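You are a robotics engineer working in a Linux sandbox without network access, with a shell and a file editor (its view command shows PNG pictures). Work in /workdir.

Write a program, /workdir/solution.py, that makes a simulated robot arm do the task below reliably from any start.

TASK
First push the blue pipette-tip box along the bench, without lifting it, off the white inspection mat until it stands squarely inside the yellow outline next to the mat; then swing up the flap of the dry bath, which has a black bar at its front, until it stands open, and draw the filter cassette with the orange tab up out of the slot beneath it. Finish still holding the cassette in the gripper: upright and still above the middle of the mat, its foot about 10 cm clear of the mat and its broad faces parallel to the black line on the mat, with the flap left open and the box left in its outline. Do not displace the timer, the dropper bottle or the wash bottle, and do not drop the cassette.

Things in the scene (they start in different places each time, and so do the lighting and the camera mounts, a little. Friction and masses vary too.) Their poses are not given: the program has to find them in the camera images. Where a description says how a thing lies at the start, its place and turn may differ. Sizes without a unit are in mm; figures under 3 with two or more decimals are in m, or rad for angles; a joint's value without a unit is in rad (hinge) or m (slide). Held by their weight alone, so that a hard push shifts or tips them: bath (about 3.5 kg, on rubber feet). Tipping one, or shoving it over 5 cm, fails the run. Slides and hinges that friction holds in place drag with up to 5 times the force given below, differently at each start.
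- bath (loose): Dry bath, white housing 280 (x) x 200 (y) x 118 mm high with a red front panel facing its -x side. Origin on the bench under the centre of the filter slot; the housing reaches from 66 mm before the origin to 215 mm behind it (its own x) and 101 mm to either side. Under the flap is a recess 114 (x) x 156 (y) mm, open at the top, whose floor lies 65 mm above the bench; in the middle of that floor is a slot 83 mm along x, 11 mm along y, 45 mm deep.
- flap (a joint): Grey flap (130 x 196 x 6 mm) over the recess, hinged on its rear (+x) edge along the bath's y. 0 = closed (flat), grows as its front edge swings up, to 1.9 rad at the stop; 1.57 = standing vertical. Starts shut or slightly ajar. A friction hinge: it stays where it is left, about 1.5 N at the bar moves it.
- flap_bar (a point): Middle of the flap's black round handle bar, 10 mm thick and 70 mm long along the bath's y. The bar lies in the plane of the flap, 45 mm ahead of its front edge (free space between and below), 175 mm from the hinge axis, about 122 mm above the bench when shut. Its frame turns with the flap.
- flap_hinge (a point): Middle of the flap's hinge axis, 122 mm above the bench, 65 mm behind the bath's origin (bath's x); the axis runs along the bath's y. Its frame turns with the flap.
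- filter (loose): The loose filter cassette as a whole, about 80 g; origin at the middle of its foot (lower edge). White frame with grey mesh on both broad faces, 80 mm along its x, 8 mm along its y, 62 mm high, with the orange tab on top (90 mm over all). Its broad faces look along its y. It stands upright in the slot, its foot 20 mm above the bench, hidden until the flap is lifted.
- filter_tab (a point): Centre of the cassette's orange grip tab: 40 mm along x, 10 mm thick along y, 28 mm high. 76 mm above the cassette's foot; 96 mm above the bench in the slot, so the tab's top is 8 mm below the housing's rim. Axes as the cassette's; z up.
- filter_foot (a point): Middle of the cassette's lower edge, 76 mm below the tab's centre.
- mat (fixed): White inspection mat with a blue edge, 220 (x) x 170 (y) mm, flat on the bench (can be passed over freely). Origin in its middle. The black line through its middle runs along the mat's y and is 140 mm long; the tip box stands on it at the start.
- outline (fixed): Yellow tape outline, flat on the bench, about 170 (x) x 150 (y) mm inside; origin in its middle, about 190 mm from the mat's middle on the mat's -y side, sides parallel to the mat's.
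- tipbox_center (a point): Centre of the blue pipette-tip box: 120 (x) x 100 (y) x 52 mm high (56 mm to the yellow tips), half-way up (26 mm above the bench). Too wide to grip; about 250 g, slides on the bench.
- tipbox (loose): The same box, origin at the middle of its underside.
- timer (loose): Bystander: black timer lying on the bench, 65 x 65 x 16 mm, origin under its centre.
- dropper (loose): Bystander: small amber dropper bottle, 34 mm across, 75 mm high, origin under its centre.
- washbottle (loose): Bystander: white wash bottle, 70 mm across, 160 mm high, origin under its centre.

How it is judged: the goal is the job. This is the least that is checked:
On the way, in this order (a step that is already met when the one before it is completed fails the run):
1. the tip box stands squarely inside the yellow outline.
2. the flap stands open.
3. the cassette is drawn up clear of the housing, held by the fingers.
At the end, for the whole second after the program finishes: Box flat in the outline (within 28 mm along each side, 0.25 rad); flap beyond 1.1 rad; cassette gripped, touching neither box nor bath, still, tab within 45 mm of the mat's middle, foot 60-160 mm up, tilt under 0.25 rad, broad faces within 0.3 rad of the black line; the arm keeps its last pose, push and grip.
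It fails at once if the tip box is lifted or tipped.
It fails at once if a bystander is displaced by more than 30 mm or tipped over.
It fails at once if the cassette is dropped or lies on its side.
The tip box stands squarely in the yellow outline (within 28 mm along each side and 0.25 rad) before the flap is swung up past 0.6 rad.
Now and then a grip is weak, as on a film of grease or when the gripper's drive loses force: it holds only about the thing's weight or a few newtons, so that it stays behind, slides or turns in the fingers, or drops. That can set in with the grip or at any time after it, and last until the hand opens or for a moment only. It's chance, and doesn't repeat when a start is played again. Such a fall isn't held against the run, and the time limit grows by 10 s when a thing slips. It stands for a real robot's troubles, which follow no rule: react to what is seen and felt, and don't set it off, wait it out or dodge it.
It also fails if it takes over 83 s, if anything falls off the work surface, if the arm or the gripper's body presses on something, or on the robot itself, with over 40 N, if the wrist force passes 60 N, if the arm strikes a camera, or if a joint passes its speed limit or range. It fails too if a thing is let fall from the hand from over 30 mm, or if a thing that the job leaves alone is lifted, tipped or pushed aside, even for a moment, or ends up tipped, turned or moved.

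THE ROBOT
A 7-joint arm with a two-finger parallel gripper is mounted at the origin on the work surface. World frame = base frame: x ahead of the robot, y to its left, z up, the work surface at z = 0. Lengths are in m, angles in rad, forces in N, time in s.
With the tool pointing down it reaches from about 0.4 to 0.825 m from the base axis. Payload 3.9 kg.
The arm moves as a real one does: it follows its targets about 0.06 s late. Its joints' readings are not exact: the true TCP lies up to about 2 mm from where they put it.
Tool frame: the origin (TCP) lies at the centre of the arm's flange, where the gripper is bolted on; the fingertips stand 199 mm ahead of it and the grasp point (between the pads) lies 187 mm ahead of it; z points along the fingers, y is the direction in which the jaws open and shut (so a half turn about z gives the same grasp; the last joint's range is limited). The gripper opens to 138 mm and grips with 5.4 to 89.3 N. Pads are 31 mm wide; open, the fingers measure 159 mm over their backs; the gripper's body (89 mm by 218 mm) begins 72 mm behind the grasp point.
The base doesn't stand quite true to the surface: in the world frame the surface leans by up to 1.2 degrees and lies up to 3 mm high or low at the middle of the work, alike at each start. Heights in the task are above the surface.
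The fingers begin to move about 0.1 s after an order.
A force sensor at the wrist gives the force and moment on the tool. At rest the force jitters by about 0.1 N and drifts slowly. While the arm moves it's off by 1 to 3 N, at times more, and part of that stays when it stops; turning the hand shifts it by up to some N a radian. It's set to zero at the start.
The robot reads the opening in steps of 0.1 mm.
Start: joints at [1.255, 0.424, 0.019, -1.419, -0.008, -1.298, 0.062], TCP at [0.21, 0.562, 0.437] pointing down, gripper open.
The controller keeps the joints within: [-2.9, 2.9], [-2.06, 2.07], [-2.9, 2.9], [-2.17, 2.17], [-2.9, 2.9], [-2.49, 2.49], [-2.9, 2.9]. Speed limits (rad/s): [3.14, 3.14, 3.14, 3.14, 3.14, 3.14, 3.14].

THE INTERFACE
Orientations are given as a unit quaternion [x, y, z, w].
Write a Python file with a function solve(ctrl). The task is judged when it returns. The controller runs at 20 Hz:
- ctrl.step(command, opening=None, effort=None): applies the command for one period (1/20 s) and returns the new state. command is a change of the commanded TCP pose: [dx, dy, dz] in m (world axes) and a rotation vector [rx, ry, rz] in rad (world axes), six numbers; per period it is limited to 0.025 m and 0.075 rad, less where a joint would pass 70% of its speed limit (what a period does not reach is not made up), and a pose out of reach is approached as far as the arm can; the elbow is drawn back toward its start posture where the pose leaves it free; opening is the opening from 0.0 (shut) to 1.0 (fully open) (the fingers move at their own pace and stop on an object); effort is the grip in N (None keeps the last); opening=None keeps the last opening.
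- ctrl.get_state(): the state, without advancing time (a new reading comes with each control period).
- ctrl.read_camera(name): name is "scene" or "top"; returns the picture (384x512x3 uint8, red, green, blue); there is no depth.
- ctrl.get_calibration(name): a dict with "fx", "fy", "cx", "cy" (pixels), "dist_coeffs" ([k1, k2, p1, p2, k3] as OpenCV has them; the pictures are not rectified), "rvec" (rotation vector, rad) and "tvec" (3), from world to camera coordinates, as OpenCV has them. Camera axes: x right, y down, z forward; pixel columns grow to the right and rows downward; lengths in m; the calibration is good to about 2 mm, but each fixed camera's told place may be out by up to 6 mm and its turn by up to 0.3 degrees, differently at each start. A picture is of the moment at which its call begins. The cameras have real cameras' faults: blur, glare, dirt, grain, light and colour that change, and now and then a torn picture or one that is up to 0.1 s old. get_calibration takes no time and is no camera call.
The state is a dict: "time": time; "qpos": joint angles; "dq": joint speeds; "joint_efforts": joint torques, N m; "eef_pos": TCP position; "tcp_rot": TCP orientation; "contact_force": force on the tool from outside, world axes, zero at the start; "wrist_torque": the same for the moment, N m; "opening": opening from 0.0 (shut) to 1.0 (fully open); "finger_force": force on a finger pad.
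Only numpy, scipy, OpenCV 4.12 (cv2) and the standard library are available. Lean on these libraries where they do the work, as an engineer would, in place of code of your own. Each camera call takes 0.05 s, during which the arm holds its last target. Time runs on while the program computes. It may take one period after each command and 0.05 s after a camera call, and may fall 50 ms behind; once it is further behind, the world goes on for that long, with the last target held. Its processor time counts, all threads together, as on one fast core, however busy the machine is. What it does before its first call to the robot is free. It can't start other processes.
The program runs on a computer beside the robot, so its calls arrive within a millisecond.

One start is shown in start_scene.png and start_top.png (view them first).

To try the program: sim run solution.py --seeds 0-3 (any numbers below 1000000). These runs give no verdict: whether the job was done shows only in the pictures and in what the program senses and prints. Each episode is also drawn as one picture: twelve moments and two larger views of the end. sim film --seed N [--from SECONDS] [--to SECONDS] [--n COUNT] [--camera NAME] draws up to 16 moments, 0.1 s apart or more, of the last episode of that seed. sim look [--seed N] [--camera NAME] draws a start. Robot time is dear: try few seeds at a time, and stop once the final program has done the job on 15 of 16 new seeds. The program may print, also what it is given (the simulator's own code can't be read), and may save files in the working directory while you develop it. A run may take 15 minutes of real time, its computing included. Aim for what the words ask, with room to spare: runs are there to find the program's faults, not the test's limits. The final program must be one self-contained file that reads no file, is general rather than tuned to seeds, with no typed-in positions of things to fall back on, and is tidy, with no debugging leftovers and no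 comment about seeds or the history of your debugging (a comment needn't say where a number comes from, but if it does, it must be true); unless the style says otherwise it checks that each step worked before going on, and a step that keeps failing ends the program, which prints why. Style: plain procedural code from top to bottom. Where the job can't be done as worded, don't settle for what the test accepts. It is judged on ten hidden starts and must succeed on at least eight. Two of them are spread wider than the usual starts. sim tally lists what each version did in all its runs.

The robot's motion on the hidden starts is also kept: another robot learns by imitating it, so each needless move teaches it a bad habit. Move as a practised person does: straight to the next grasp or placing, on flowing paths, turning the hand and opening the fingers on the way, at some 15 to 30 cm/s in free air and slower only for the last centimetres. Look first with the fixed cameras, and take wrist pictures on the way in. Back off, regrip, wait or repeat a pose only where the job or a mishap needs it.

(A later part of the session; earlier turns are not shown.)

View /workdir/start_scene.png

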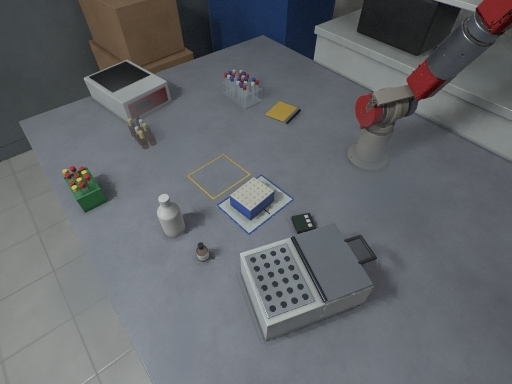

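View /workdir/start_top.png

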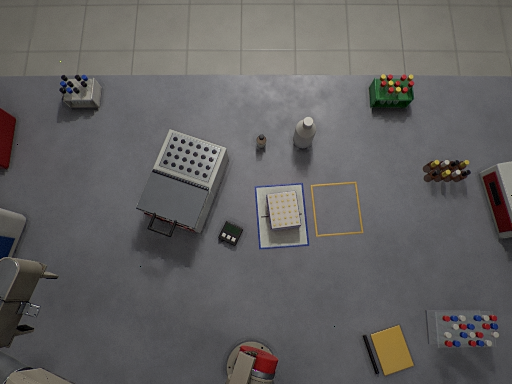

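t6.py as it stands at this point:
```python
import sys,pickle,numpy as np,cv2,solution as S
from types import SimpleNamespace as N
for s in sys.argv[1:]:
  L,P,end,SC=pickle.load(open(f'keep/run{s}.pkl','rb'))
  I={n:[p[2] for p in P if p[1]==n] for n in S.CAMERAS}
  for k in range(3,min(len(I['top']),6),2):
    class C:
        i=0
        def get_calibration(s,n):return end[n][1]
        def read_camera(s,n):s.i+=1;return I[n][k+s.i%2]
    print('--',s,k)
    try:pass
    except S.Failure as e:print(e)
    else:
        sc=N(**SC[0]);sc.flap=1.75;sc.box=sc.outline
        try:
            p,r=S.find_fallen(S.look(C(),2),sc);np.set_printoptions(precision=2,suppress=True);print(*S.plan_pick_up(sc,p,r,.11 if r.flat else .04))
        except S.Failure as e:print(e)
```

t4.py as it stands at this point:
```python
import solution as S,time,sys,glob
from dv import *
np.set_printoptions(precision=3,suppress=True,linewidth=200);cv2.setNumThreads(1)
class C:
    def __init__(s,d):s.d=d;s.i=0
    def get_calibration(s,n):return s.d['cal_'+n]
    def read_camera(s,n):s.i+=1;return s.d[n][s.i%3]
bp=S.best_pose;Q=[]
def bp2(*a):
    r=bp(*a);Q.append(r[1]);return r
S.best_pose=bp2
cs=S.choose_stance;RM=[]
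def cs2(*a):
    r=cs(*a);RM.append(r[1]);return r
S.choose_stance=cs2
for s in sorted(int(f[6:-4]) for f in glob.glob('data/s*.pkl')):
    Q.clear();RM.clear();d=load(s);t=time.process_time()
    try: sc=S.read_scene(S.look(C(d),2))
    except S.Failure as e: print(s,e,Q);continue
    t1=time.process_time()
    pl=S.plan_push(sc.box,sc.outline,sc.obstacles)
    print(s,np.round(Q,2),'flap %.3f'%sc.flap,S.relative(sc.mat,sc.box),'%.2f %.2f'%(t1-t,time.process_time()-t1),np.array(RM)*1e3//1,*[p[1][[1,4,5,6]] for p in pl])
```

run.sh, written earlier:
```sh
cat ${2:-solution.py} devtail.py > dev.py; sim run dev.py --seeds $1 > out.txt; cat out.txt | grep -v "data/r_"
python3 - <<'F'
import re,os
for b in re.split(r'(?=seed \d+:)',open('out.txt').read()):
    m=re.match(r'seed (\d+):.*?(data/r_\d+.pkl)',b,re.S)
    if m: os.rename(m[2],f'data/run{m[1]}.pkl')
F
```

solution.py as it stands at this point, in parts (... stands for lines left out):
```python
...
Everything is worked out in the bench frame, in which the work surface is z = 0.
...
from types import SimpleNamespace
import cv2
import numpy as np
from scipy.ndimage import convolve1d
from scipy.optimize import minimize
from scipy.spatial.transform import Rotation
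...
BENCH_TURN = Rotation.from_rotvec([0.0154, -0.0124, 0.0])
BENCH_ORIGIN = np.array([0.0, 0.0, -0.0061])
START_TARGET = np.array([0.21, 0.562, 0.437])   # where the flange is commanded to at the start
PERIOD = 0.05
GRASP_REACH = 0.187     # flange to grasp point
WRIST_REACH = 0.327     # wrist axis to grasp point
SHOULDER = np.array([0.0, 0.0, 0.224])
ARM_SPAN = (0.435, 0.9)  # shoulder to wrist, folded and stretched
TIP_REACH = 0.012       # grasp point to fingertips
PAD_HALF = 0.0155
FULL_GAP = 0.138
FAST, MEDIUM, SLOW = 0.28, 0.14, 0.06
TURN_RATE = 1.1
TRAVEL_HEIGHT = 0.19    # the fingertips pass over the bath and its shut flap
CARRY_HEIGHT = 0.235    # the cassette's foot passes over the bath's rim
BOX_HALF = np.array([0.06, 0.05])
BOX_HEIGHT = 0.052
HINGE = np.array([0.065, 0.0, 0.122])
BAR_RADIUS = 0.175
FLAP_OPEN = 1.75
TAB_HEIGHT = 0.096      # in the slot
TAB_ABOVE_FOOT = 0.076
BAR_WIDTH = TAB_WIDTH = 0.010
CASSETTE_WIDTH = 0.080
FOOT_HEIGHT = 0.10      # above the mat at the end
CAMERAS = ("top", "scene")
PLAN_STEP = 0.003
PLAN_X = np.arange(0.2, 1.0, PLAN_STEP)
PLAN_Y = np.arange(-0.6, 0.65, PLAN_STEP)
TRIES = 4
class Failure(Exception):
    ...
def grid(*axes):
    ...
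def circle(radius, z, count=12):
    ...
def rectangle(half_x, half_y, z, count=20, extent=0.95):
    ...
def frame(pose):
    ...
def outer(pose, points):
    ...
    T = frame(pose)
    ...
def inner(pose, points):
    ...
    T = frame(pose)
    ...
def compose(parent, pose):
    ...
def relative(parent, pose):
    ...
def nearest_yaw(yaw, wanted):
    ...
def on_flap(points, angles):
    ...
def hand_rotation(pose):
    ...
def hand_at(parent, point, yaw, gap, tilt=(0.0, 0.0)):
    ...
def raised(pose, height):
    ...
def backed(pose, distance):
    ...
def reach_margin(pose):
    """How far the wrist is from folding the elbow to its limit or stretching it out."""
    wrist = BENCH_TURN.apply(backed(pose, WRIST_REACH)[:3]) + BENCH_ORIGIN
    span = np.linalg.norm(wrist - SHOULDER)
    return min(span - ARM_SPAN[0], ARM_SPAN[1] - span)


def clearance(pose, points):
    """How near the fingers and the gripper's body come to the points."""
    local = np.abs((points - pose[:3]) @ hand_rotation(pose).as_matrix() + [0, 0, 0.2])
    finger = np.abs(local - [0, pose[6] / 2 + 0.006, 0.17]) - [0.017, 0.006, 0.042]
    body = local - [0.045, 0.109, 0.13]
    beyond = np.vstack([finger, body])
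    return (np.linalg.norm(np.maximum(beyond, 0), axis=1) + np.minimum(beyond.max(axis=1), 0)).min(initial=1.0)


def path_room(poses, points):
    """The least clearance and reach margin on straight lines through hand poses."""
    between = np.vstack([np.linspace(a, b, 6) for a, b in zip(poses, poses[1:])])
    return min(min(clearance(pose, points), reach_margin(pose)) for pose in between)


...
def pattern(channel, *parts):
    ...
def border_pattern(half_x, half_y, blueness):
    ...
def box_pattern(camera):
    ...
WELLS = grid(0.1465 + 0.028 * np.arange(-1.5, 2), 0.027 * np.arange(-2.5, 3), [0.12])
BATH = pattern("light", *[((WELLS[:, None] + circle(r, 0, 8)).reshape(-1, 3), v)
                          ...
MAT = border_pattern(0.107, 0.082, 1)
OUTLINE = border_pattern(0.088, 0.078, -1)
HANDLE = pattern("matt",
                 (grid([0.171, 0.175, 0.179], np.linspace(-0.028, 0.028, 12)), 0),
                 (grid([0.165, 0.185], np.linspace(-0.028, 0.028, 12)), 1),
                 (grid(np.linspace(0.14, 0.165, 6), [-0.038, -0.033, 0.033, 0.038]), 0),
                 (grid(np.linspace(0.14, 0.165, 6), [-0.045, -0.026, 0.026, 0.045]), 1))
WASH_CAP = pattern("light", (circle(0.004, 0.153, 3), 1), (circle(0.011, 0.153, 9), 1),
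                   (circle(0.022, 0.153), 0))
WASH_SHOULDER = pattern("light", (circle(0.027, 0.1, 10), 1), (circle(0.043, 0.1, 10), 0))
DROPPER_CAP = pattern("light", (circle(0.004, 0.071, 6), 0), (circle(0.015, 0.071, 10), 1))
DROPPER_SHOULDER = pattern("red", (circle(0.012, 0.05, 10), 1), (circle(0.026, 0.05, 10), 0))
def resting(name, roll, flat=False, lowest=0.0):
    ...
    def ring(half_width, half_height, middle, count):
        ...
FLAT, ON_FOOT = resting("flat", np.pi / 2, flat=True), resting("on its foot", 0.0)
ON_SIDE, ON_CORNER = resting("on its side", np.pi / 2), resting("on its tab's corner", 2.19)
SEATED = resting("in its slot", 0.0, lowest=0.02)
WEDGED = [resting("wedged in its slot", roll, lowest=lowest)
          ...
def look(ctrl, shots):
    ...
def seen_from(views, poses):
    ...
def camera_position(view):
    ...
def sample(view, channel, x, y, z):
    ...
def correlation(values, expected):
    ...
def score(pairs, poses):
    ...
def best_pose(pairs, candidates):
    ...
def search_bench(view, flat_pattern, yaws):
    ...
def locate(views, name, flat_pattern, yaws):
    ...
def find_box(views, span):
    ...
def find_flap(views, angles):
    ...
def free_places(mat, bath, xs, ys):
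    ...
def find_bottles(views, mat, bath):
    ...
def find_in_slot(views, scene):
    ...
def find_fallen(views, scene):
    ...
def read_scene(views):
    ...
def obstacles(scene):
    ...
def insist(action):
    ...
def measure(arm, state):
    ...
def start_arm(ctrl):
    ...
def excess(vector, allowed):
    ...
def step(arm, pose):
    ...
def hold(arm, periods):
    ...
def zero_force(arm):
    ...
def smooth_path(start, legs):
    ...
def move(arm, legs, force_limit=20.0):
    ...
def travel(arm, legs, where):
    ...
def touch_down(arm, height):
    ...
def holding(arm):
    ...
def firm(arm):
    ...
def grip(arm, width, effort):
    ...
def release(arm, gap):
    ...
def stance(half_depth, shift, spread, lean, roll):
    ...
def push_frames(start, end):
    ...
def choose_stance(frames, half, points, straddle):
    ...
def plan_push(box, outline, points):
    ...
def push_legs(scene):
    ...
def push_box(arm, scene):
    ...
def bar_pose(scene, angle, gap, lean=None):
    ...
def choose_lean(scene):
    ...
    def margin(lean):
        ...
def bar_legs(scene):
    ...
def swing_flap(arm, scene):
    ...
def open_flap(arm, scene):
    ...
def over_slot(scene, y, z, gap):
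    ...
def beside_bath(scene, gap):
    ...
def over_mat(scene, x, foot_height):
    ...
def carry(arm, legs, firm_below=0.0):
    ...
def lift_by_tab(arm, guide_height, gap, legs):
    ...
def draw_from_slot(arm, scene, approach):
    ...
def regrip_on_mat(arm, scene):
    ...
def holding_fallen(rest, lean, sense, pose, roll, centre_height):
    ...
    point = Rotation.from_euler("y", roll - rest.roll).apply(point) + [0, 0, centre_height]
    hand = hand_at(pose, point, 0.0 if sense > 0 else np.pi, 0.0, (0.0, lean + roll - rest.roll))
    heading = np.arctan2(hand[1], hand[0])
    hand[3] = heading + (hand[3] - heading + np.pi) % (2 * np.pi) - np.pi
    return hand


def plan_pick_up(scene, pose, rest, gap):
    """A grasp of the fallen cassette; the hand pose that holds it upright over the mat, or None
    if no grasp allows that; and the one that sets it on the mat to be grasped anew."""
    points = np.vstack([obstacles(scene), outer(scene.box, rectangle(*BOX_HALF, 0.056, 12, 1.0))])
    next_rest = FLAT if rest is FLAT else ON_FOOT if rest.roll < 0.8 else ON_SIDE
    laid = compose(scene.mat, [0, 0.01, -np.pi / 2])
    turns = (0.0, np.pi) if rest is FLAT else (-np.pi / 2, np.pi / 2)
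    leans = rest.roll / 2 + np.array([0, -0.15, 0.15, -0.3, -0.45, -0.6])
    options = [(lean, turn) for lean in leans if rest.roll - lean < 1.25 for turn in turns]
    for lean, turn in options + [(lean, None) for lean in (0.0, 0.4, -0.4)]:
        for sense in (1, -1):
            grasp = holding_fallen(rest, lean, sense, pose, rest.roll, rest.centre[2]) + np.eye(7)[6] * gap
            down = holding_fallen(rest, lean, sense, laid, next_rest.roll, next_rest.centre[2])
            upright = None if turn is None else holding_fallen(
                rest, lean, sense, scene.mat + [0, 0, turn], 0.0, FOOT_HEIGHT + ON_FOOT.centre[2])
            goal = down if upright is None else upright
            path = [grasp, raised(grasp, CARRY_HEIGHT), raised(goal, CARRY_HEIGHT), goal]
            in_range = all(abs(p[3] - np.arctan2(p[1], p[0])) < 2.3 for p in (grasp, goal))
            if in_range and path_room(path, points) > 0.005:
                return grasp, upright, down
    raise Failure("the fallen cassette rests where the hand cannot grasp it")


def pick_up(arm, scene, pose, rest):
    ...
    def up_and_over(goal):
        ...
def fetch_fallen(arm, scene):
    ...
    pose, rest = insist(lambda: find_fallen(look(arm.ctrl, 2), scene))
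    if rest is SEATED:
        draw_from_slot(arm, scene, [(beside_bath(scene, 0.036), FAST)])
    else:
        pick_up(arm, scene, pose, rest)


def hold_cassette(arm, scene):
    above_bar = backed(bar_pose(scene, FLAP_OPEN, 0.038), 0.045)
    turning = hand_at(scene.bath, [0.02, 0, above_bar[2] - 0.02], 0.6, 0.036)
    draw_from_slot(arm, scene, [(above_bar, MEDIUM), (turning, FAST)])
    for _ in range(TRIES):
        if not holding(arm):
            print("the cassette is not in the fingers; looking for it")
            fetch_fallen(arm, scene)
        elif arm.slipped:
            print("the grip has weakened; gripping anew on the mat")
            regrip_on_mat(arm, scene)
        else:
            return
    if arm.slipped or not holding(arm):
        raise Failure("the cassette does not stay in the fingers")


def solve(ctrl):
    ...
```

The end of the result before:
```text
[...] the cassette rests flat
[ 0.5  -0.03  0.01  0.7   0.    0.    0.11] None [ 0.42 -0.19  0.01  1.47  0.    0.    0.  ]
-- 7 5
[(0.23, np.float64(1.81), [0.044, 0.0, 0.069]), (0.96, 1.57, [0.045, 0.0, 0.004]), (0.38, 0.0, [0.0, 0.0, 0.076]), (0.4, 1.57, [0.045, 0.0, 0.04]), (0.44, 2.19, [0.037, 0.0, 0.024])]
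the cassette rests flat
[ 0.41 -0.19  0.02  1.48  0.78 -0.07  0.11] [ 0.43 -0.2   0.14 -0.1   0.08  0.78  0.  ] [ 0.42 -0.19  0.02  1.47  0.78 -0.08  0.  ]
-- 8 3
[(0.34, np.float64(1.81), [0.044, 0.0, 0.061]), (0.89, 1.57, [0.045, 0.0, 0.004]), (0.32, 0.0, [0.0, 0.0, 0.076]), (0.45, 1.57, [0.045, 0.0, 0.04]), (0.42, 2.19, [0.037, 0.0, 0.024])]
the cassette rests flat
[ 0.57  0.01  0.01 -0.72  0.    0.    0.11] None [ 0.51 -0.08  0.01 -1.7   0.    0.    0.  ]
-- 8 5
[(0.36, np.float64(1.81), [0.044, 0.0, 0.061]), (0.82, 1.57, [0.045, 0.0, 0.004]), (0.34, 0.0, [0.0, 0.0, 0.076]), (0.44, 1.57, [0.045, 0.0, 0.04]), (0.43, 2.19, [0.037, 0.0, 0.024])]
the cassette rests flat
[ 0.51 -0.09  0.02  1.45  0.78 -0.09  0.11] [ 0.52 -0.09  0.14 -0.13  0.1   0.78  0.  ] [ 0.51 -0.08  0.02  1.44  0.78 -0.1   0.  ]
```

```bash
cd /workdir; F='grep -v "q range\|drawn\|^1 run"'
bash run.sh 15,17 "('drop','arm.effort==50 and arm.pose[2]>.17')" | eval $F
bash run.sh 20 "('drop','arm.effort==50 and arm.pose[2]>.10')" | eval $F | tail -n +8
python3 - <<'E'
import pickle,numpy as np,cv2
rows=[]
for s in (15,17):
    L,P,end,SC=pickle.load(open(f'data/run{s}.pkl','rb'))
    rows.append(cv2.resize(np.hstack([end['top'][0][90:290,100:400],end['scene'][0][110:310,130:430]]),None,fx=3,fy=3,interpolation=cv2.INTER_CUBIC))
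cv2.imwrite('z1.png',np.vstack(rows)[...,::-1])
E
```

View /workdir/z1.png

```text
seed 15: ran (26.13 s, 0.48 s of it while the program computed)
  peaks (forces smoothed over 0.04 s; joint_speed as a share of its limit): {'wrist_N': 25.26, 'joint_speed': 0.63}
      [move 0.57-10.02 -> True Fmax 3.7 moved [ 151.4 -224.6 -121. ] gap 38.0 ff 0.0]
    box -1, 3 mm and 0.01 rad from the outline's middle
      [grip 10.12-10.82 -> True Fmax 6.1 moved [-0.3  0.1  0. ] gap 8.7 ff 21.7]
      [swing_flap 10.82-13.52 -> True Fmax 10.0 moved [205.4 -62.3 154.3] gap 8.7 ff 22.2]
      [move 13.72-16.87 -> True Fmax 2.8 moved [-100.1   31.2 -182.3] gap 36.0 ff 0.0]
      [grip 16.87-17.52 -> True Fmax 2.6 moved [-0.1 -0.2  0. ] gap 9.8 ff 50.0]
      INJECT ('drop', 'arm.effort==50 and arm.pose[2]>.17') 18.4667
      [carry 17.52-18.62 -> False Fmax 2.3 moved [ 0.   0.1 88.4] gap 15.7 ff 0.0]
    the cassette is not in the fingers; looking for it
      [move 18.62-21.87 -> True Fmax 3.7 moved [ 109.4 -716.4   50.2] gap 36.0 ff 0.0]
    [(0.72, np.float64(0.73), [0.03, 0.0, 0.108]), (0.42, 1.57, [0.045, 0.0, 0.004]), (0.36, 0.0, [0.0, 0.0, 0.076]), (0.38, 1.57, [0.045, 0.0, 0.04]), (0.38, 2.19, [0.037, 0.0, 0.024])]
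    the cassette rests wedged in its slot
      [move 22.18-24.73 -> False Fmax 26.6 moved [-83.5 603.5   0. ] gap 39.4 ff 0.0]
    stopped: the hand is blocked on its way to the fallen cassette
seed 17: ran (29.09 s, 0.49 s of it while the program computed)
  peaks (forces smoothed over 0.04 s; joint_speed as a share of its limit): {'wrist_N': 6.53, 'joint_speed': 0.37}
      [move 0.57-8.97 -> True Fmax 4.5 moved [ 267.  -444.3 -111.4] gap 38.0 ff 0.0]
    box -0, 4 mm and 0.01 rad from the outline's middle
      [grip 9.07-9.72 -> True Fmax 2.1 moved [0.2 0.  0. ] gap 9.5 ff 22.0]
      [swing_flap 9.72-12.38 -> True Fmax 6.2 moved [210.5  23.9 148.3] gap 8.7 ff 22.2]
      [move 12.57-15.68 -> True Fmax 2.2 moved [-102.3  -11.7 -185.8] gap 36.0 ff 0.0]
      [grip 15.68-16.32 -> True Fmax 2.7 moved [ 0.  -0.3  0. ] gap 9.8 ff 50.0]
      INJECT ('drop', 'arm.effort==50 and arm.pose[2]>.17') 17.275
      [carry 16.32-17.43 -> False Fmax 4.3 moved [ 0.1 -0.6 88.4] gap 15.7 ff 0.0]
    the cassette is not in the fingers; looking for it
      [move 17.43-20.02 -> True Fmax 4.2 moved [ -86.4 -544.8   50.2] gap 36.0 ff 0.0]
    [(0.71, np.float64(0.61), [0.026, 0.0, 0.11]), (0.55, 1.57, [0.045, 0.0, 0.004]), (0.39, 0.0, [0.0, 0.0, 0.076]), (0.45, 1.57, [0.045, 0.0, 0.04]), (0.38, 2.19, [0.037, 0.0, 0.024])]
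    the cassette rests wedged in its slot
      [move 20.34-23.89 -> True Fmax 3.4 moved [  94.1  546.3 -145.7] gap 40.1 ff 0.0]
      [grip 23.89-24.59 -> True Fmax 3.4 moved [ 0.  -0.4  0. ] gap 8.7 ff 60.0]
      [carry 24.59-27.69 -> True Fmax 3.1 moved [ -92.4 -264.3   50.1] gap 8.7 ff 60.0]
    done: the cassette is held above the mat
2 run
      [grip 17.13-17.73 -> True Fmax 3.0 moved [0. 0. 0.] gap 9.8 ff 49.8]
      INJECT ('drop', 'arm.effort==50 and arm.pose[2]>.10') 17.9333
      [carry 17.73-18.08 -> False Fmax 4.4 moved [ 0.1  0.3 12. ] gap 15.7 ff 0.0]
    the grip on the tab fails; gripping again
      [move 18.28-18.88 -> True Fmax 1.0 moved [ -0.1  -0.3 -12. ] gap 36.0 ff 0.0]
      [grip 18.88-19.48 -> True Fmax 2.4 moved [0. 0. 0.] gap 9.8 ff 49.9]
      [carry 19.48-23.93 -> True Fmax 7.8 moved [  88.6 -517.    79.9] gap 9.8 ff 49.9]
    done: the cassette is held above the mat
```

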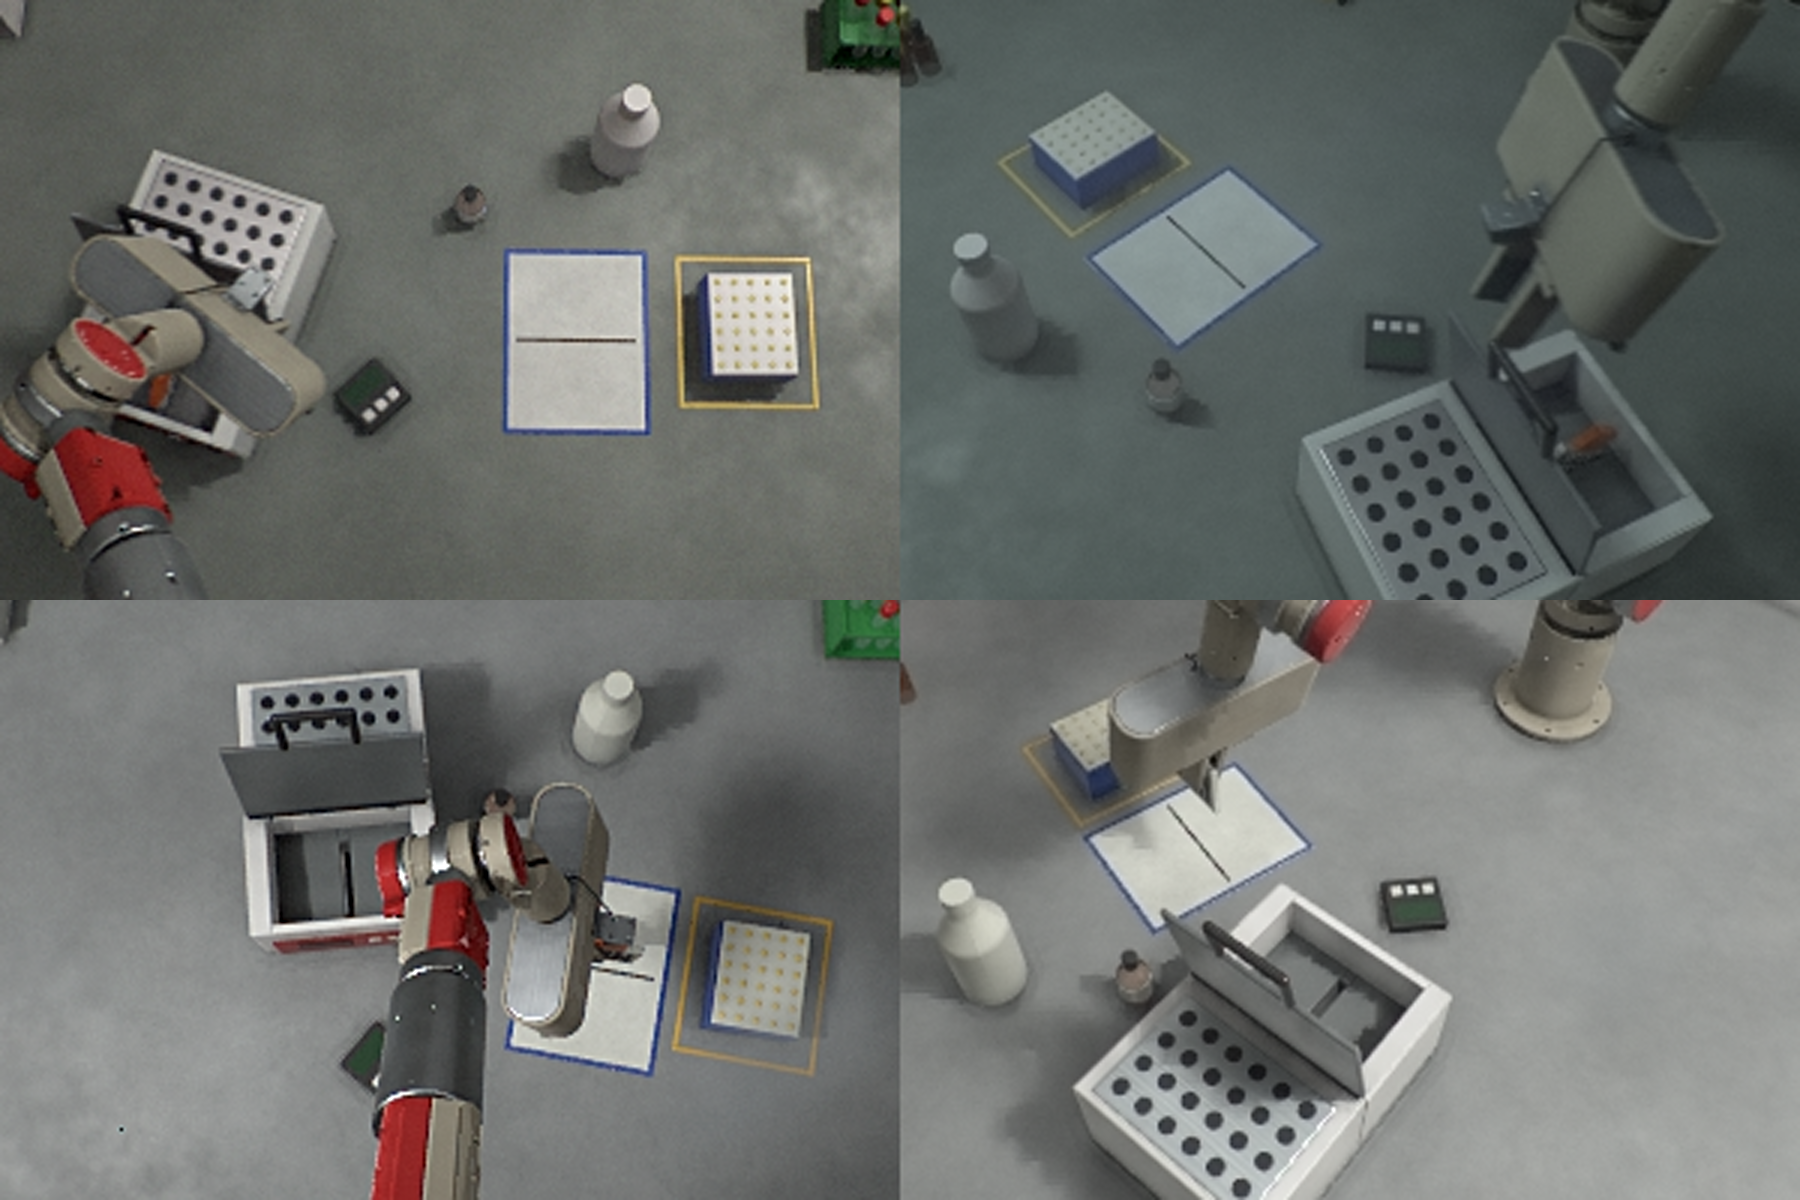

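```bash
cd /workdir; python3 - <<'E'
s=open('solution.py').read()
s=''.join(l for l in s.splitlines(True) if '#DBG' not in l)
a=s.index('def clearance');b=s.index('def path_room')
s=s[:a]+'''def clearance(pose, points):
    """How near the hand comes to the points: two fingers, the body and its bracket as boxes."""
    finger = pose[6] / 2 + 0.006
    centres = np.array([[0, finger, -0.03], [0, -finger, -0.03], [0, 0, -0.2], [-0.04, 0, -0.09]])
    halves = np.array([[0.017, 0.006, 0.042], [0.017, 0.006, 0.042], [0.045, 0.109, 0.13], [0.02, 0.02, 0.02]])
    beyond = np.abs(((points - pose[:3]) @ hand_rotation(pose).as_matrix())[:, None] - centres) - halves
    return (np.linalg.norm(np.maximum(beyond, 0), axis=2) + np.minimum(beyond.max(axis=2), 0)).min(initial=1.0)


'''+s[b:]
a=s.index('def plan_pick_up');b=s.index('def hold_cassette')
s=s[:a]+'''def way_over(scene, start, goal):
    """The hand poses that lead up from one pose and over to above another, around the flap."""
    way = [raised(start, CARRY_HEIGHT), raised(goal, CARRY_HEIGHT)]
    at_slot = [pose for pose in way if np.linalg.norm(pose[:2] - scene.bath[:2]) < 0.11]
    if len(at_slot) == 1:
        way.insert(1, np.r_[beside_bath(scene, 0)[:3], at_slot[0][3:]])
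    return way


def plan_pick_up(scene, pose, rest, gap):
    """A grasp of the fallen cassette; the hand pose that holds it upright over the mat, or None
    if no grasp allows that; and the one that sets it on the mat to be grasped anew."""
    points = np.vstack([obstacles(scene), outer(scene.box, rectangle(*BOX_HALF, 0.056, 12, 1.0))])
    next_rest = FLAT if rest is FLAT else ON_FOOT if rest.roll < 0.8 else ON_SIDE
    laid = compose(scene.mat, [0, 0.01, -np.pi / 2])
    turns = (0.0, np.pi) if rest is FLAT else (-np.pi / 2, np.pi / 2)
    leans = rest.roll / 2 + np.array([0, -0.15, 0.15, -0.3, -0.45, -0.6])
    options = [(lean, turn) for lean in leans if rest.roll - lean < 1.25 for turn in turns]
    plans = []
    for lean, turn in options + [(lean, None) for lean in (0.0, 0.4, -0.4)]:
        for sense in (1, -1):
            grasp = np.r_[holding_fallen(rest, lean, sense, pose, rest.roll, rest.centre[2])[:6], gap]
            down = holding_fallen(rest, lean, sense, laid, next_rest.roll, next_rest.centre[2])
            upright = None if turn is None else holding_fallen(
                rest, lean, sense, scene.mat + [0, 0, turn], 0.0, FOOT_HEIGHT + ON_FOOT.centre[2])
            goal = down if upright is None else upright
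            if any(abs(p[3] - np.arctan2(p[1], p[0])) > 2.3 for p in (grasp, goal)):
                continue
            room = path_room([grasp, *way_over(scene, grasp, goal), goal], points)
            if room > 0.005:
                plans.append(((upright is not None, min(room, 0.02)), (grasp, upright, down)))
    if not plans:
        raise Failure("the fallen cassette rests where the hand cannot grasp it")
    return max(plans, key=lambda plan: plan[0])[1]


def pick_up(arm, scene, pose, rest):
    """Leaves the cassette upright in the fingers or, failing that, on the mat."""
    def legs_to(goal):
        up, *over = way_over(scene, arm.pose, goal)
        return [(up, MEDIUM), *[(p, 0.22) for p in over], (raised(goal, goal[2] + 0.04), 0.22), (goal, 0.08)]

    width = CASSETTE_WIDTH if rest is FLAT else TAB_WIDTH
    grasp, upright, down = plan_pick_up(scene, pose, rest, width + 0.03)
    travel(arm, legs_to(raised(grasp, grasp[2] + 0.012) if rest is FLAT else grasp), "to the fallen cassette")
    if rest is FLAT:
        touch_down(arm, grasp[2] - 0.006)
        step(arm, raised(arm.pose, arm.point[2] + 0.0015))
    if grip(arm, width, 60.0):
        if upright is not None and carry(arm, legs_to(upright)) and not arm.slipped:
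            return
        if holding(arm) and carry(arm, legs_to(raised(down, down[2] + 0.015))):
            touch_down(arm, down[2] - 0.004)
    release(arm, grasp[6])


def fetch_fallen(arm, scene):
    """Move out of the cameras' way, find the lost cassette and take it up again."""
    aside = hand_at(scene.outline, [0.03, -0.08, CARRY_HEIGHT], 0.0, 0.036)
    travel(arm, [(pose, FAST) for pose in way_over(scene, arm.pose, aside)], "aside")
    pose, rest = insist(lambda: find_fallen(look(arm.ctrl, 2), scene))
    if rest is SEATED:
        draw_from_slot(arm, scene, [(beside_bath(scene, 0.036), FAST)])
    else:
        pick_up(arm, scene, pose, rest)


'''+s[b:]
open('solution.py','w').write(s)
E
python3 t6.py 15 3 6 7 8; python3 t4.py | cut -c1-4,48-; cat solution.py | sed -n '330,640p'
```

```text
-- 15 3
the cassette rests wedged in its slot
[ 0.48  0.31  0.08  2.86 -0.08 -0.26  0.04] [ 0.53 -0.15  0.12  1.6   1.17  0.03  0.  ] [ 0.53 -0.11  0.06 -1.55  0.4   0.01  0.  ]
-- 15 5
the cassette rests wedged in its slot
[ 0.48  0.31  0.08  2.86 -0.08 -0.26  0.04] [ 0.53 -0.15  0.12  1.6   1.17  0.03  0.  ] [ 0.53 -0.11  0.06 -1.55  0.4   0.01  0.  ]
-- 3 3
the cassette rests flat
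[ 0.59 -0.09  0.02  1.44  0.63 -0.08  0.11] [ 0.54 -0.06  0.14 -0.03  0.02  0.94  0.  ] [ 0.52 -0.06  0.02  1.54  0.64 -0.02  0.  ]
-- 6 3
the cassette rests on its side
[ 0.44 -0.26  0.06 -1.78  0.62 -0.13  0.04] [ 0.45 -0.19  0.12 -1.77 -0.92  0.18  0.  ] [ 0.45 -0.18  0.06 -1.77  0.62 -0.12  0.  ]
-- 6 5
the cassette rests on its side
[ 0.44 -0.26  0.06 -1.79  0.62 -0.14  0.04] [ 0.45 -0.19  0.12 -1.77 -0.92  0.18  0.  ] [ 0.45 -0.18  0.06 -1.77  0.62 -0.12  0.  ]
-- 7 3
the cassette rests flat
[ 0.5  -0.03  0.01  0.7   0.    0.    0.11] None [ 0.42 -0.19  0.01  1.47  0.    0.    0.  ]
-- 7 5
the cassette rests flat
[ 0.41 -0.19  0.02  1.48  0.78 -0.07  0.11] [ 0.43 -0.2   0.14 -0.1   0.08  0.78  0.  ] [ 0.42 -0.19  0.02  1.47  0.78 -0.08  0.  ]
-- 8 3
the cassette rests flat
[ 0.57  0.01  0.02 -0.72  0.26  0.3   0.11] None [ 0.51 -0.08  0.02 -1.7   0.4  -0.05  0.  ]
-- 8 5
the cassette rests flat
[ 0.51 -0.09  0.02  1.45  0.63 -0.07  0.11] [ 0.52 -0.09  0.14 -0.13  0.12  0.93  0.  ] [ 0.51 -0.08  0.02  1.44  0.63 -0.08  0.  ]


def free_places(mat, bath, xs, ys):
    """A grid of poses in the mat's frame, without those where the bath stands."""
    places = grid(xs, ys, [0])
    from_bath = np.abs(inner(bath, outer(mat, places)) - [0.075, 0, 0])
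    return places[(from_bath[:, 0] > 0.155) | (from_bath[:, 1] > 0.11)]


def find_bottles(views, mat, bath):
    """Points on the wash bottle and the dropper, from views in the mat's frame."""
    places = free_places(mat, bath, np.arange(-0.2, 0.48, 0.005), np.arange(-0.3, 0.3, 0.005))
    top, scene = views
    wash = [(top, WASH_CAP), (scene, WASH_CAP), (top, WASH_SHOULDER)]
    dropper = [(view, part) for view in views for part in (DROPPER_CAP, DROPPER_SHOULDER)]
    wash_rings = [(0.035, 0.05), (0.035, 0.1), (0.028, 0.118), (0.017, 0.14), (0.017, 0.16)]
    dropper_rings = [(0.017, 0.025), (0.017, 0.05), (0.009, 0.075)]
    points = []
    for pairs, rings in ((wash, wash_rings), (dropper, dropper_rings)):
        pose = compose(mat, best_pose(pairs, places)[0])
        points += [outer(pose, circle(radius, z, 16)) for radius, z in rings]
    return np.vstack(points)


def find_in_slot(views, scene):
    """The best fit of the cassette in the slot's plane, as (score, pose, rest)."""
    top, oblique = seen_from(views, scene.bath_seen)
    found = []
    for rest in [SEATED] + WEDGED:
        poses = np.zeros((1, 3)) if rest is SEATED else grid(np.arange(-0.024, 0.025, 0.003), [0], [0, np.pi])
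        above, aslant = (score([(view, part) for part in rest.patterns], poses) for view in (top, oblique))
        scores = (above + np.maximum(aslant, above - 0.25)) / 2    # the flap often hides the slot aslant
        found.append((scores.max(), compose(scene.bath, poses[scores.argmax()]), rest))
    return max(found, key=lambda fit: fit[0])


def find_fallen(views, scene):
    """The pose of the lost cassette, in the slot or on the bench around the mat, and how it rests."""
    found = [find_in_slot(views, scene)]
    views = seen_from(views, scene.mat_seen)
    places = free_places(scene.mat, scene.bath, np.arange(-0.3, 0.3, 0.006), np.arange(-0.2, 0.45, 0.006))
    for rest in (FLAT, ON_FOOT, ON_SIDE, ON_CORNER):
        spot = pattern("red", (circle(0.004, rest.tab[2], 4), 1), (circle(0.032, rest.tab[2], 8), 0))
        tabs = places[np.argsort(score([(view, spot) for view in views], places))[-60:]]
        yaws = np.arange(-np.pi, np.pi, 0.15)
        shifts = np.c_[-rest.tab[0] * np.cos(yaws), -rest.tab[0] * np.sin(yaws), yaws]
        pose, quality = best_pose([(view, part) for view in views for part in rest.patterns],
                                  (tabs[:, None] + shifts).reshape(-1, 3))
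        found.append((quality, compose(scene.mat, pose), rest))
    quality, pose, rest = max(found, key=lambda fit: fit[0])
    if quality < 0.6:
        raise Failure("the cassette is not seen resting in its slot or on the bench")
    print(f"the cassette rests {rest.name}")
    return pose, rest


def read_scene(views):
    """Where everything stands at the start. What each camera sees is kept as ..._seen."""
    bath_seen = locate(views, "bath", BATH, np.arange(-1.2, 1.21, 0.08))
    mat_seen = locate(views, "mat", MAT, np.arange(-0.66, 0.67, 0.06))
    outline_seen = locate(views, "outline", OUTLINE, mat_seen[:1, 2])
    bath, mat, outline = bath_seen.mean(axis=0), mat_seen.mean(axis=0), outline_seen.mean(axis=0)
    mat_views = seen_from(views, mat_seen)
    return SimpleNamespace(bath=bath, mat=mat, outline=outline,
                           bath_seen=bath_seen, mat_seen=mat_seen, outline_seen=outline_seen,
                           flap=find_flap(seen_from(views, bath_seen), np.arange(0, 0.5, 0.005)),
                           box=compose(mat, find_box(mat_views, 0.048)),
                           bottles=find_bottles(mat_views, mat, bath))


def obstacles(scene):
    """Points on the upper edges of the bath, on its flap and on the bottles."""
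    housing = rectangle(0.141, 0.101, 0.124, 30, 1.0) + [0.0745, 0, 0]
    flap = np.vstack([grid([0.065, 0.1, 0.13], np.linspace(-0.098, 0.098, 20)),
                      grid([0.155, 0.18], np.linspace(-0.04, 0.04, 9))])
    bath = np.vstack([housing, on_flap(flap, scene.flap)[0] + [0, 0, 0.004]])
    return np.vstack([outer(scene.bath, bath), scene.bottles])


def insist(action):
    """The result of an action that depends on fresh pictures, tried again if it fails."""
    for _ in range(TRIES - 1):
        try:
            return action()
        except Failure:
            pass
    return action()


# ---------------------------------------------------------------- motion

def measure(arm, state):
    arm.rotation = BENCH_TURN.inv() * Rotation.from_quat(state["tcp_rot"])
    flange = BENCH_TURN.inv().apply(state["eef_pos"] - BENCH_ORIGIN)
    arm.point = flange + arm.rotation.apply([0, 0, GRASP_REACH])
    arm.force = BENCH_TURN.inv().apply(state["contact_force"]) - arm.force_zero
    arm.gap = state["opening"] * FULL_GAP
    arm.finger_force = state["finger_force"]


def start_arm(ctrl):
    arm = SimpleNamespace(ctrl=ctrl, force_zero=np.zeros(3), effort=20.0, width=0.0, slipped=False)
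    state = ctrl.get_state()
    measure(arm, state)
    yaw = Rotation.from_quat(state["tcp_rot"]).as_euler("xyz")[2]
    point = BENCH_TURN.inv().apply(START_TARGET - [0, 0, GRASP_REACH] - BENCH_ORIGIN)
    arm.pose = arm.previous = arm.before = np.r_[point, yaw, -BENCH_TURN.as_rotvec()[:2], FULL_GAP]
    return arm


def excess(vector, allowed):
    """The part of a vector by which it is longer than allowed."""
    return vector * max(0.0, 1 - allowed / (np.linalg.norm(vector) + 1e-9))


def step(arm, pose):
    """One period toward a hand pose. In free air, what the controller left undone is made up."""
    old = hand_rotation(arm.pose)
    shift, turn = pose[:3] - arm.pose[:3], (hand_rotation(pose) * old.inv()).as_rotvec()
    if np.linalg.norm(arm.force) < 2.5:
        due = 0.6 * arm.previous + 0.4 * arm.before
        shift += 0.05 * excess(due[:3] - arm.point, 0.008)
        turn += 0.05 * excess((hand_rotation(due) * arm.rotation.inv()).as_rotvec(), 0.04)
    reach = old.apply([0, 0, GRASP_REACH])
    shift -= Rotation.from_rotvec(turn).apply(reach) - reach
    command = np.r_[BENCH_TURN.apply(shift), BENCH_TURN.apply(turn)]
    arm.before, arm.previous, arm.pose = arm.previous, arm.pose, np.array(pose)
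    measure(arm, arm.ctrl.step(command, float(np.clip(pose[6] / FULL_GAP, 0, 1)), arm.effort))


def hold(arm, periods):
    for _ in range(periods):
        step(arm, arm.pose)


def zero_force(arm):
    readings = []
    for _ in range(2):
        hold(arm, 1)
        readings.append(arm.force)
    arm.force_zero = arm.force_zero + np.mean(readings, axis=0)


def smooth_path(start, legs):
    """A pose for each period through (pose, speed) legs, with the corners rounded off."""
    poses, times = [start], [0.0]
    for pose, speed in legs:
        change = pose - poses[-1]
        times.append(times[-1] + max(np.linalg.norm(change[:3]) / speed,
                                     np.linalg.norm(change[3:6]) / TURN_RATE, 1e-3))
        poses.append(pose)
    window = np.hanning(11)[1:-1]
    ticks = np.arange(-3, times[-1] / PERIOD + 5) * PERIOD
    path = np.column_stack([np.interp(ticks, times, values) for values in np.transpose(poses)])
    return convolve1d(path, window / window.sum(), axis=0, mode="nearest")


def move(arm, legs, force_limit=20.0):
    """Follow the legs. If the hand is blocked, it eases off and False is returned."""
    for pose in smooth_path(arm.pose, legs):
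        step(arm, pose)
        if np.linalg.norm(arm.force) > force_limit:
            step(arm, arm.before)
            return False
    return True


def travel(arm, legs, where):
    if not move(arm, legs):
        raise Failure(f"the hand is blocked on its way {where}")


def touch_down(arm, height):
    """Lower the hand slowly, until it meets something or is down at the height."""
    zero_force(arm)
    move(arm, [(raised(arm.pose, height), 0.025)], 3.5)


def holding(arm):
    return abs(arm.gap - arm.width) < 0.0045


def firm(arm):
    return holding(arm) and arm.finger_force > 0.5 * arm.effort


def grip(arm, width, effort):
    """Close gently on a thing of this width, giving way to the finger that touches first,
    then squeeze. Returns whether it is firmly held."""
    zero_force(arm)
    jaws = hand_rotation(arm.pose).apply([0, 1, 0])
    arm.width, arm.effort, arm.slipped = width, 8.0, False
    shut = width - 0.01
    for _ in range(30):
        side = arm.force @ jaws
        pose = arm.pose.copy()
        pose[6] = max(pose[6] - 0.005, shut)
        if abs(side) > 1.5:
            pose[:3] += jaws * np.clip(0.00012 * side, -0.0012, 0.0012)
        elif pose[6] == shut and arm.gap < width + 0.0015:
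            break
        step(arm, pose)
    arm.effort = effort
    step(arm, np.r_[arm.pose[:6], 0.0])
    for _ in range(4):
        hold(arm, 1)
        if firm(arm):
            return True
    return False


def release(arm, gap):
    arm.effort = 20.0
    step(arm, np.r_[arm.pose[:6], gap])
    hold(arm, 3)


# ---------------------------------------------------------------- the tip box
# A push frame sits at the box's centre with its x along the push. A stance is the hand's pose
# in that frame, with the edges of both fingers against the box's rear side.

def stance(half_depth, shift, spread, lean, roll):
    """Fingers spread either side of shift; the hand leans over the box and rolls sideways."""
    height = 0.025 + TIP_REACH + PAD_HALF * np.sin(lean) + spread * abs(np.sin(roll))
    ahead = PAD_HALF / np.cos(lean) + (BOX_HEIGHT - height) * np.tan(lean)
    return np.array([-half_depth - ahead, shift, height, 0.0, roll, lean, 2 * spread - 0.0105])


def push_frames(start, end):
    """The frames along a push; the box is squared up over its first two thirds."""
    t = np.linspace(0, 1, 13)[:, None]
    return start + np.c_[t, t, np.minimum(1.5 * t, 1)] * (end - start)


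def choose_stance(frames, half, points, straddle):
    """The plainest stance that is within reach and clear of the points, and its room to spare.
    The fingers stand at least straddle to either side of the box's centre."""
    swept = [inner(pose, points) for pose in frames]
    swept += [swept[0] + [0.012, 0, -z] for z in np.arange(0, 0.13, 0.02)]
    swept = np.vstack(swept)
    swept = swept[(np.linalg.norm(swept[:, :2] + [half[0], 0], axis=1) < 0.21) & (swept[:, 2] > 0)]
    options = grid(np.arange(-0.03, 0.031, 0.006), [0.04, 0.032, 0.025, 0.02], [0, 0.15, 0.3, 0.45],
                   [0, -0.1, 0.1, -0.2, 0.2, -0.3, 0.3])
    shift, spread, lean, roll = np.abs(options.T)
    costs = shift / 0.02 + (0.04 - spread) / 0.015 + lean / 0.25 + roll / 0.12
    usable = (shift + spread < half[1] - 0.007) & (spread - shift > straddle) & (spread * roll < 0.008)
    best = (-np.inf, None, None)
    for cost, option in sorted(zip(costs[usable], options[usable].tolist())):
        pose = stance(half[0], *option)
        room = min(0.02, clearance(pose, swept),
                   *[reach_margin(hand_at(f, pose[:3], 0, 0, pose[4:6])) for f in frames[[0, -1]]])
        if room - 0.001 * cost > best[0]:
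            best = (room - 0.001 * cost, pose, room)
        if room == 0.02:
            break
    return best[1:]


def plan_push(box, outline, points):
    """The pushes, as (frames, stance), that bring the box to the outline."""
    way = relative(box, outline)
    quarter = int(np.round(np.arctan2(way[1], way[0]) / (np.pi / 2)))
    half = BOX_HALF[::-1] if quarter % 2 else BOX_HALF
    start, end = (pose + [0, 0, quarter * np.pi / 2] for pose in (box, outline))
    end = compose(end, [0.004, 0, 0])   # the box stops about this far short of the hand's target
    frames = push_frames(start, end)
    pose, room = choose_stance(frames, half, points, 0.011)
    if room < 0.008:
        # Hemmed in: a short push with the fingers off centre makes room for the proper one.
        freed = compose(start, [0.045, 0, 0])
        first, rest = push_frames(start, freed), push_frames(freed, end)
        first_pose, first_room = choose_stance(first, half, points, -0.005)
        rest_pose, rest_room = choose_stance(rest, half, points, 0.011)
        if min(first_room, rest_room) > room:
            return [(first, first_pose), (rest, rest_pose)]
    return [(frames, pose)]


def push_legs(scene):
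    """The legs that lead the hand down behind the box, through the push, and up again."""
    legs = []
    for frames, pose in plan_push(scene.box, scene.outline, obstacles(scene)):
        # The last joint stays in range while the hand is turned within 2.5 rad of the arm's heading.
        heading = np.arctan2(scene.outline[1], scene.outline[0])
        yaw = nearest_yaw(frames[-1][2], min(np.pi / 4, heading + 2.5 - np.pi / 2)) - frames[-1][2]
        touching = [hand_at(f, pose[:3], yaw, pose[6], pose[4:6]) for f in frames]
        before, after = (hand_at(f, pose[:3] - [0.012, 0, 0], yaw, pose[6], pose[4:6]) for f in frames[[0, -1]])
        if not legs:
            legs += [(raised(before, TRAVEL_HEIGHT), FAST), (raised(before, 0.09), FAST)]
        legs += [(before, MEDIUM), (touching[0], 0.04)]
        legs += [(p, 0.12) for p in touching[1:-1]] + [(touching[-1], 0.04), (after, SLOW)]
    away = hand_at(frames[-5], pose[:3], yaw, pose[6], pose[4:6])
    return legs + [(raised(after, 0.07), MEDIUM), (raised(away, TRAVEL_HEIGHT - 0.015), FAST)]


def push_box(arm, scene):
    """Ends with the open fingers at the flap's bar, from where the box is in plain view."""
    for _ in range(TRIES):
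        travel(arm, push_legs(scene) + bar_legs(scene), "with the tip box or to the bar")
        miss = insist(lambda: find_box(seen_from(look(arm.ctrl, 1), scene.outline_seen), 0.048))
        print(f"box {miss[0] * 1000:.0f}, {miss[1] * 1000:.0f} mm and {miss[2]:.2f} rad from the outline's middle")
        scene.box = compose(scene.outline, miss)
        if np.abs(miss[:2]).max() < 0.018 and abs(miss[2]) < 0.15:
            return
        travel(arm, [(backed(arm.pose, 0.07), MEDIUM)], "back from the bar")
    raise Failure("the tip box does not come to stand in the outline")


# ---------------------------------------------------------------- the flap

def bar_pose(scene, angle, gap, lean=None):
Traceback (most recent call last):
  File "/workdir/t4.py", line 21, in <module>
    pl=S.plan_push(sc.box,sc.outline,sc.obstacles)
                                     ^^^^^^^^^^^^
AttributeError: 'types.SimpleNamespace' object has no attribute 'obstacles'
```

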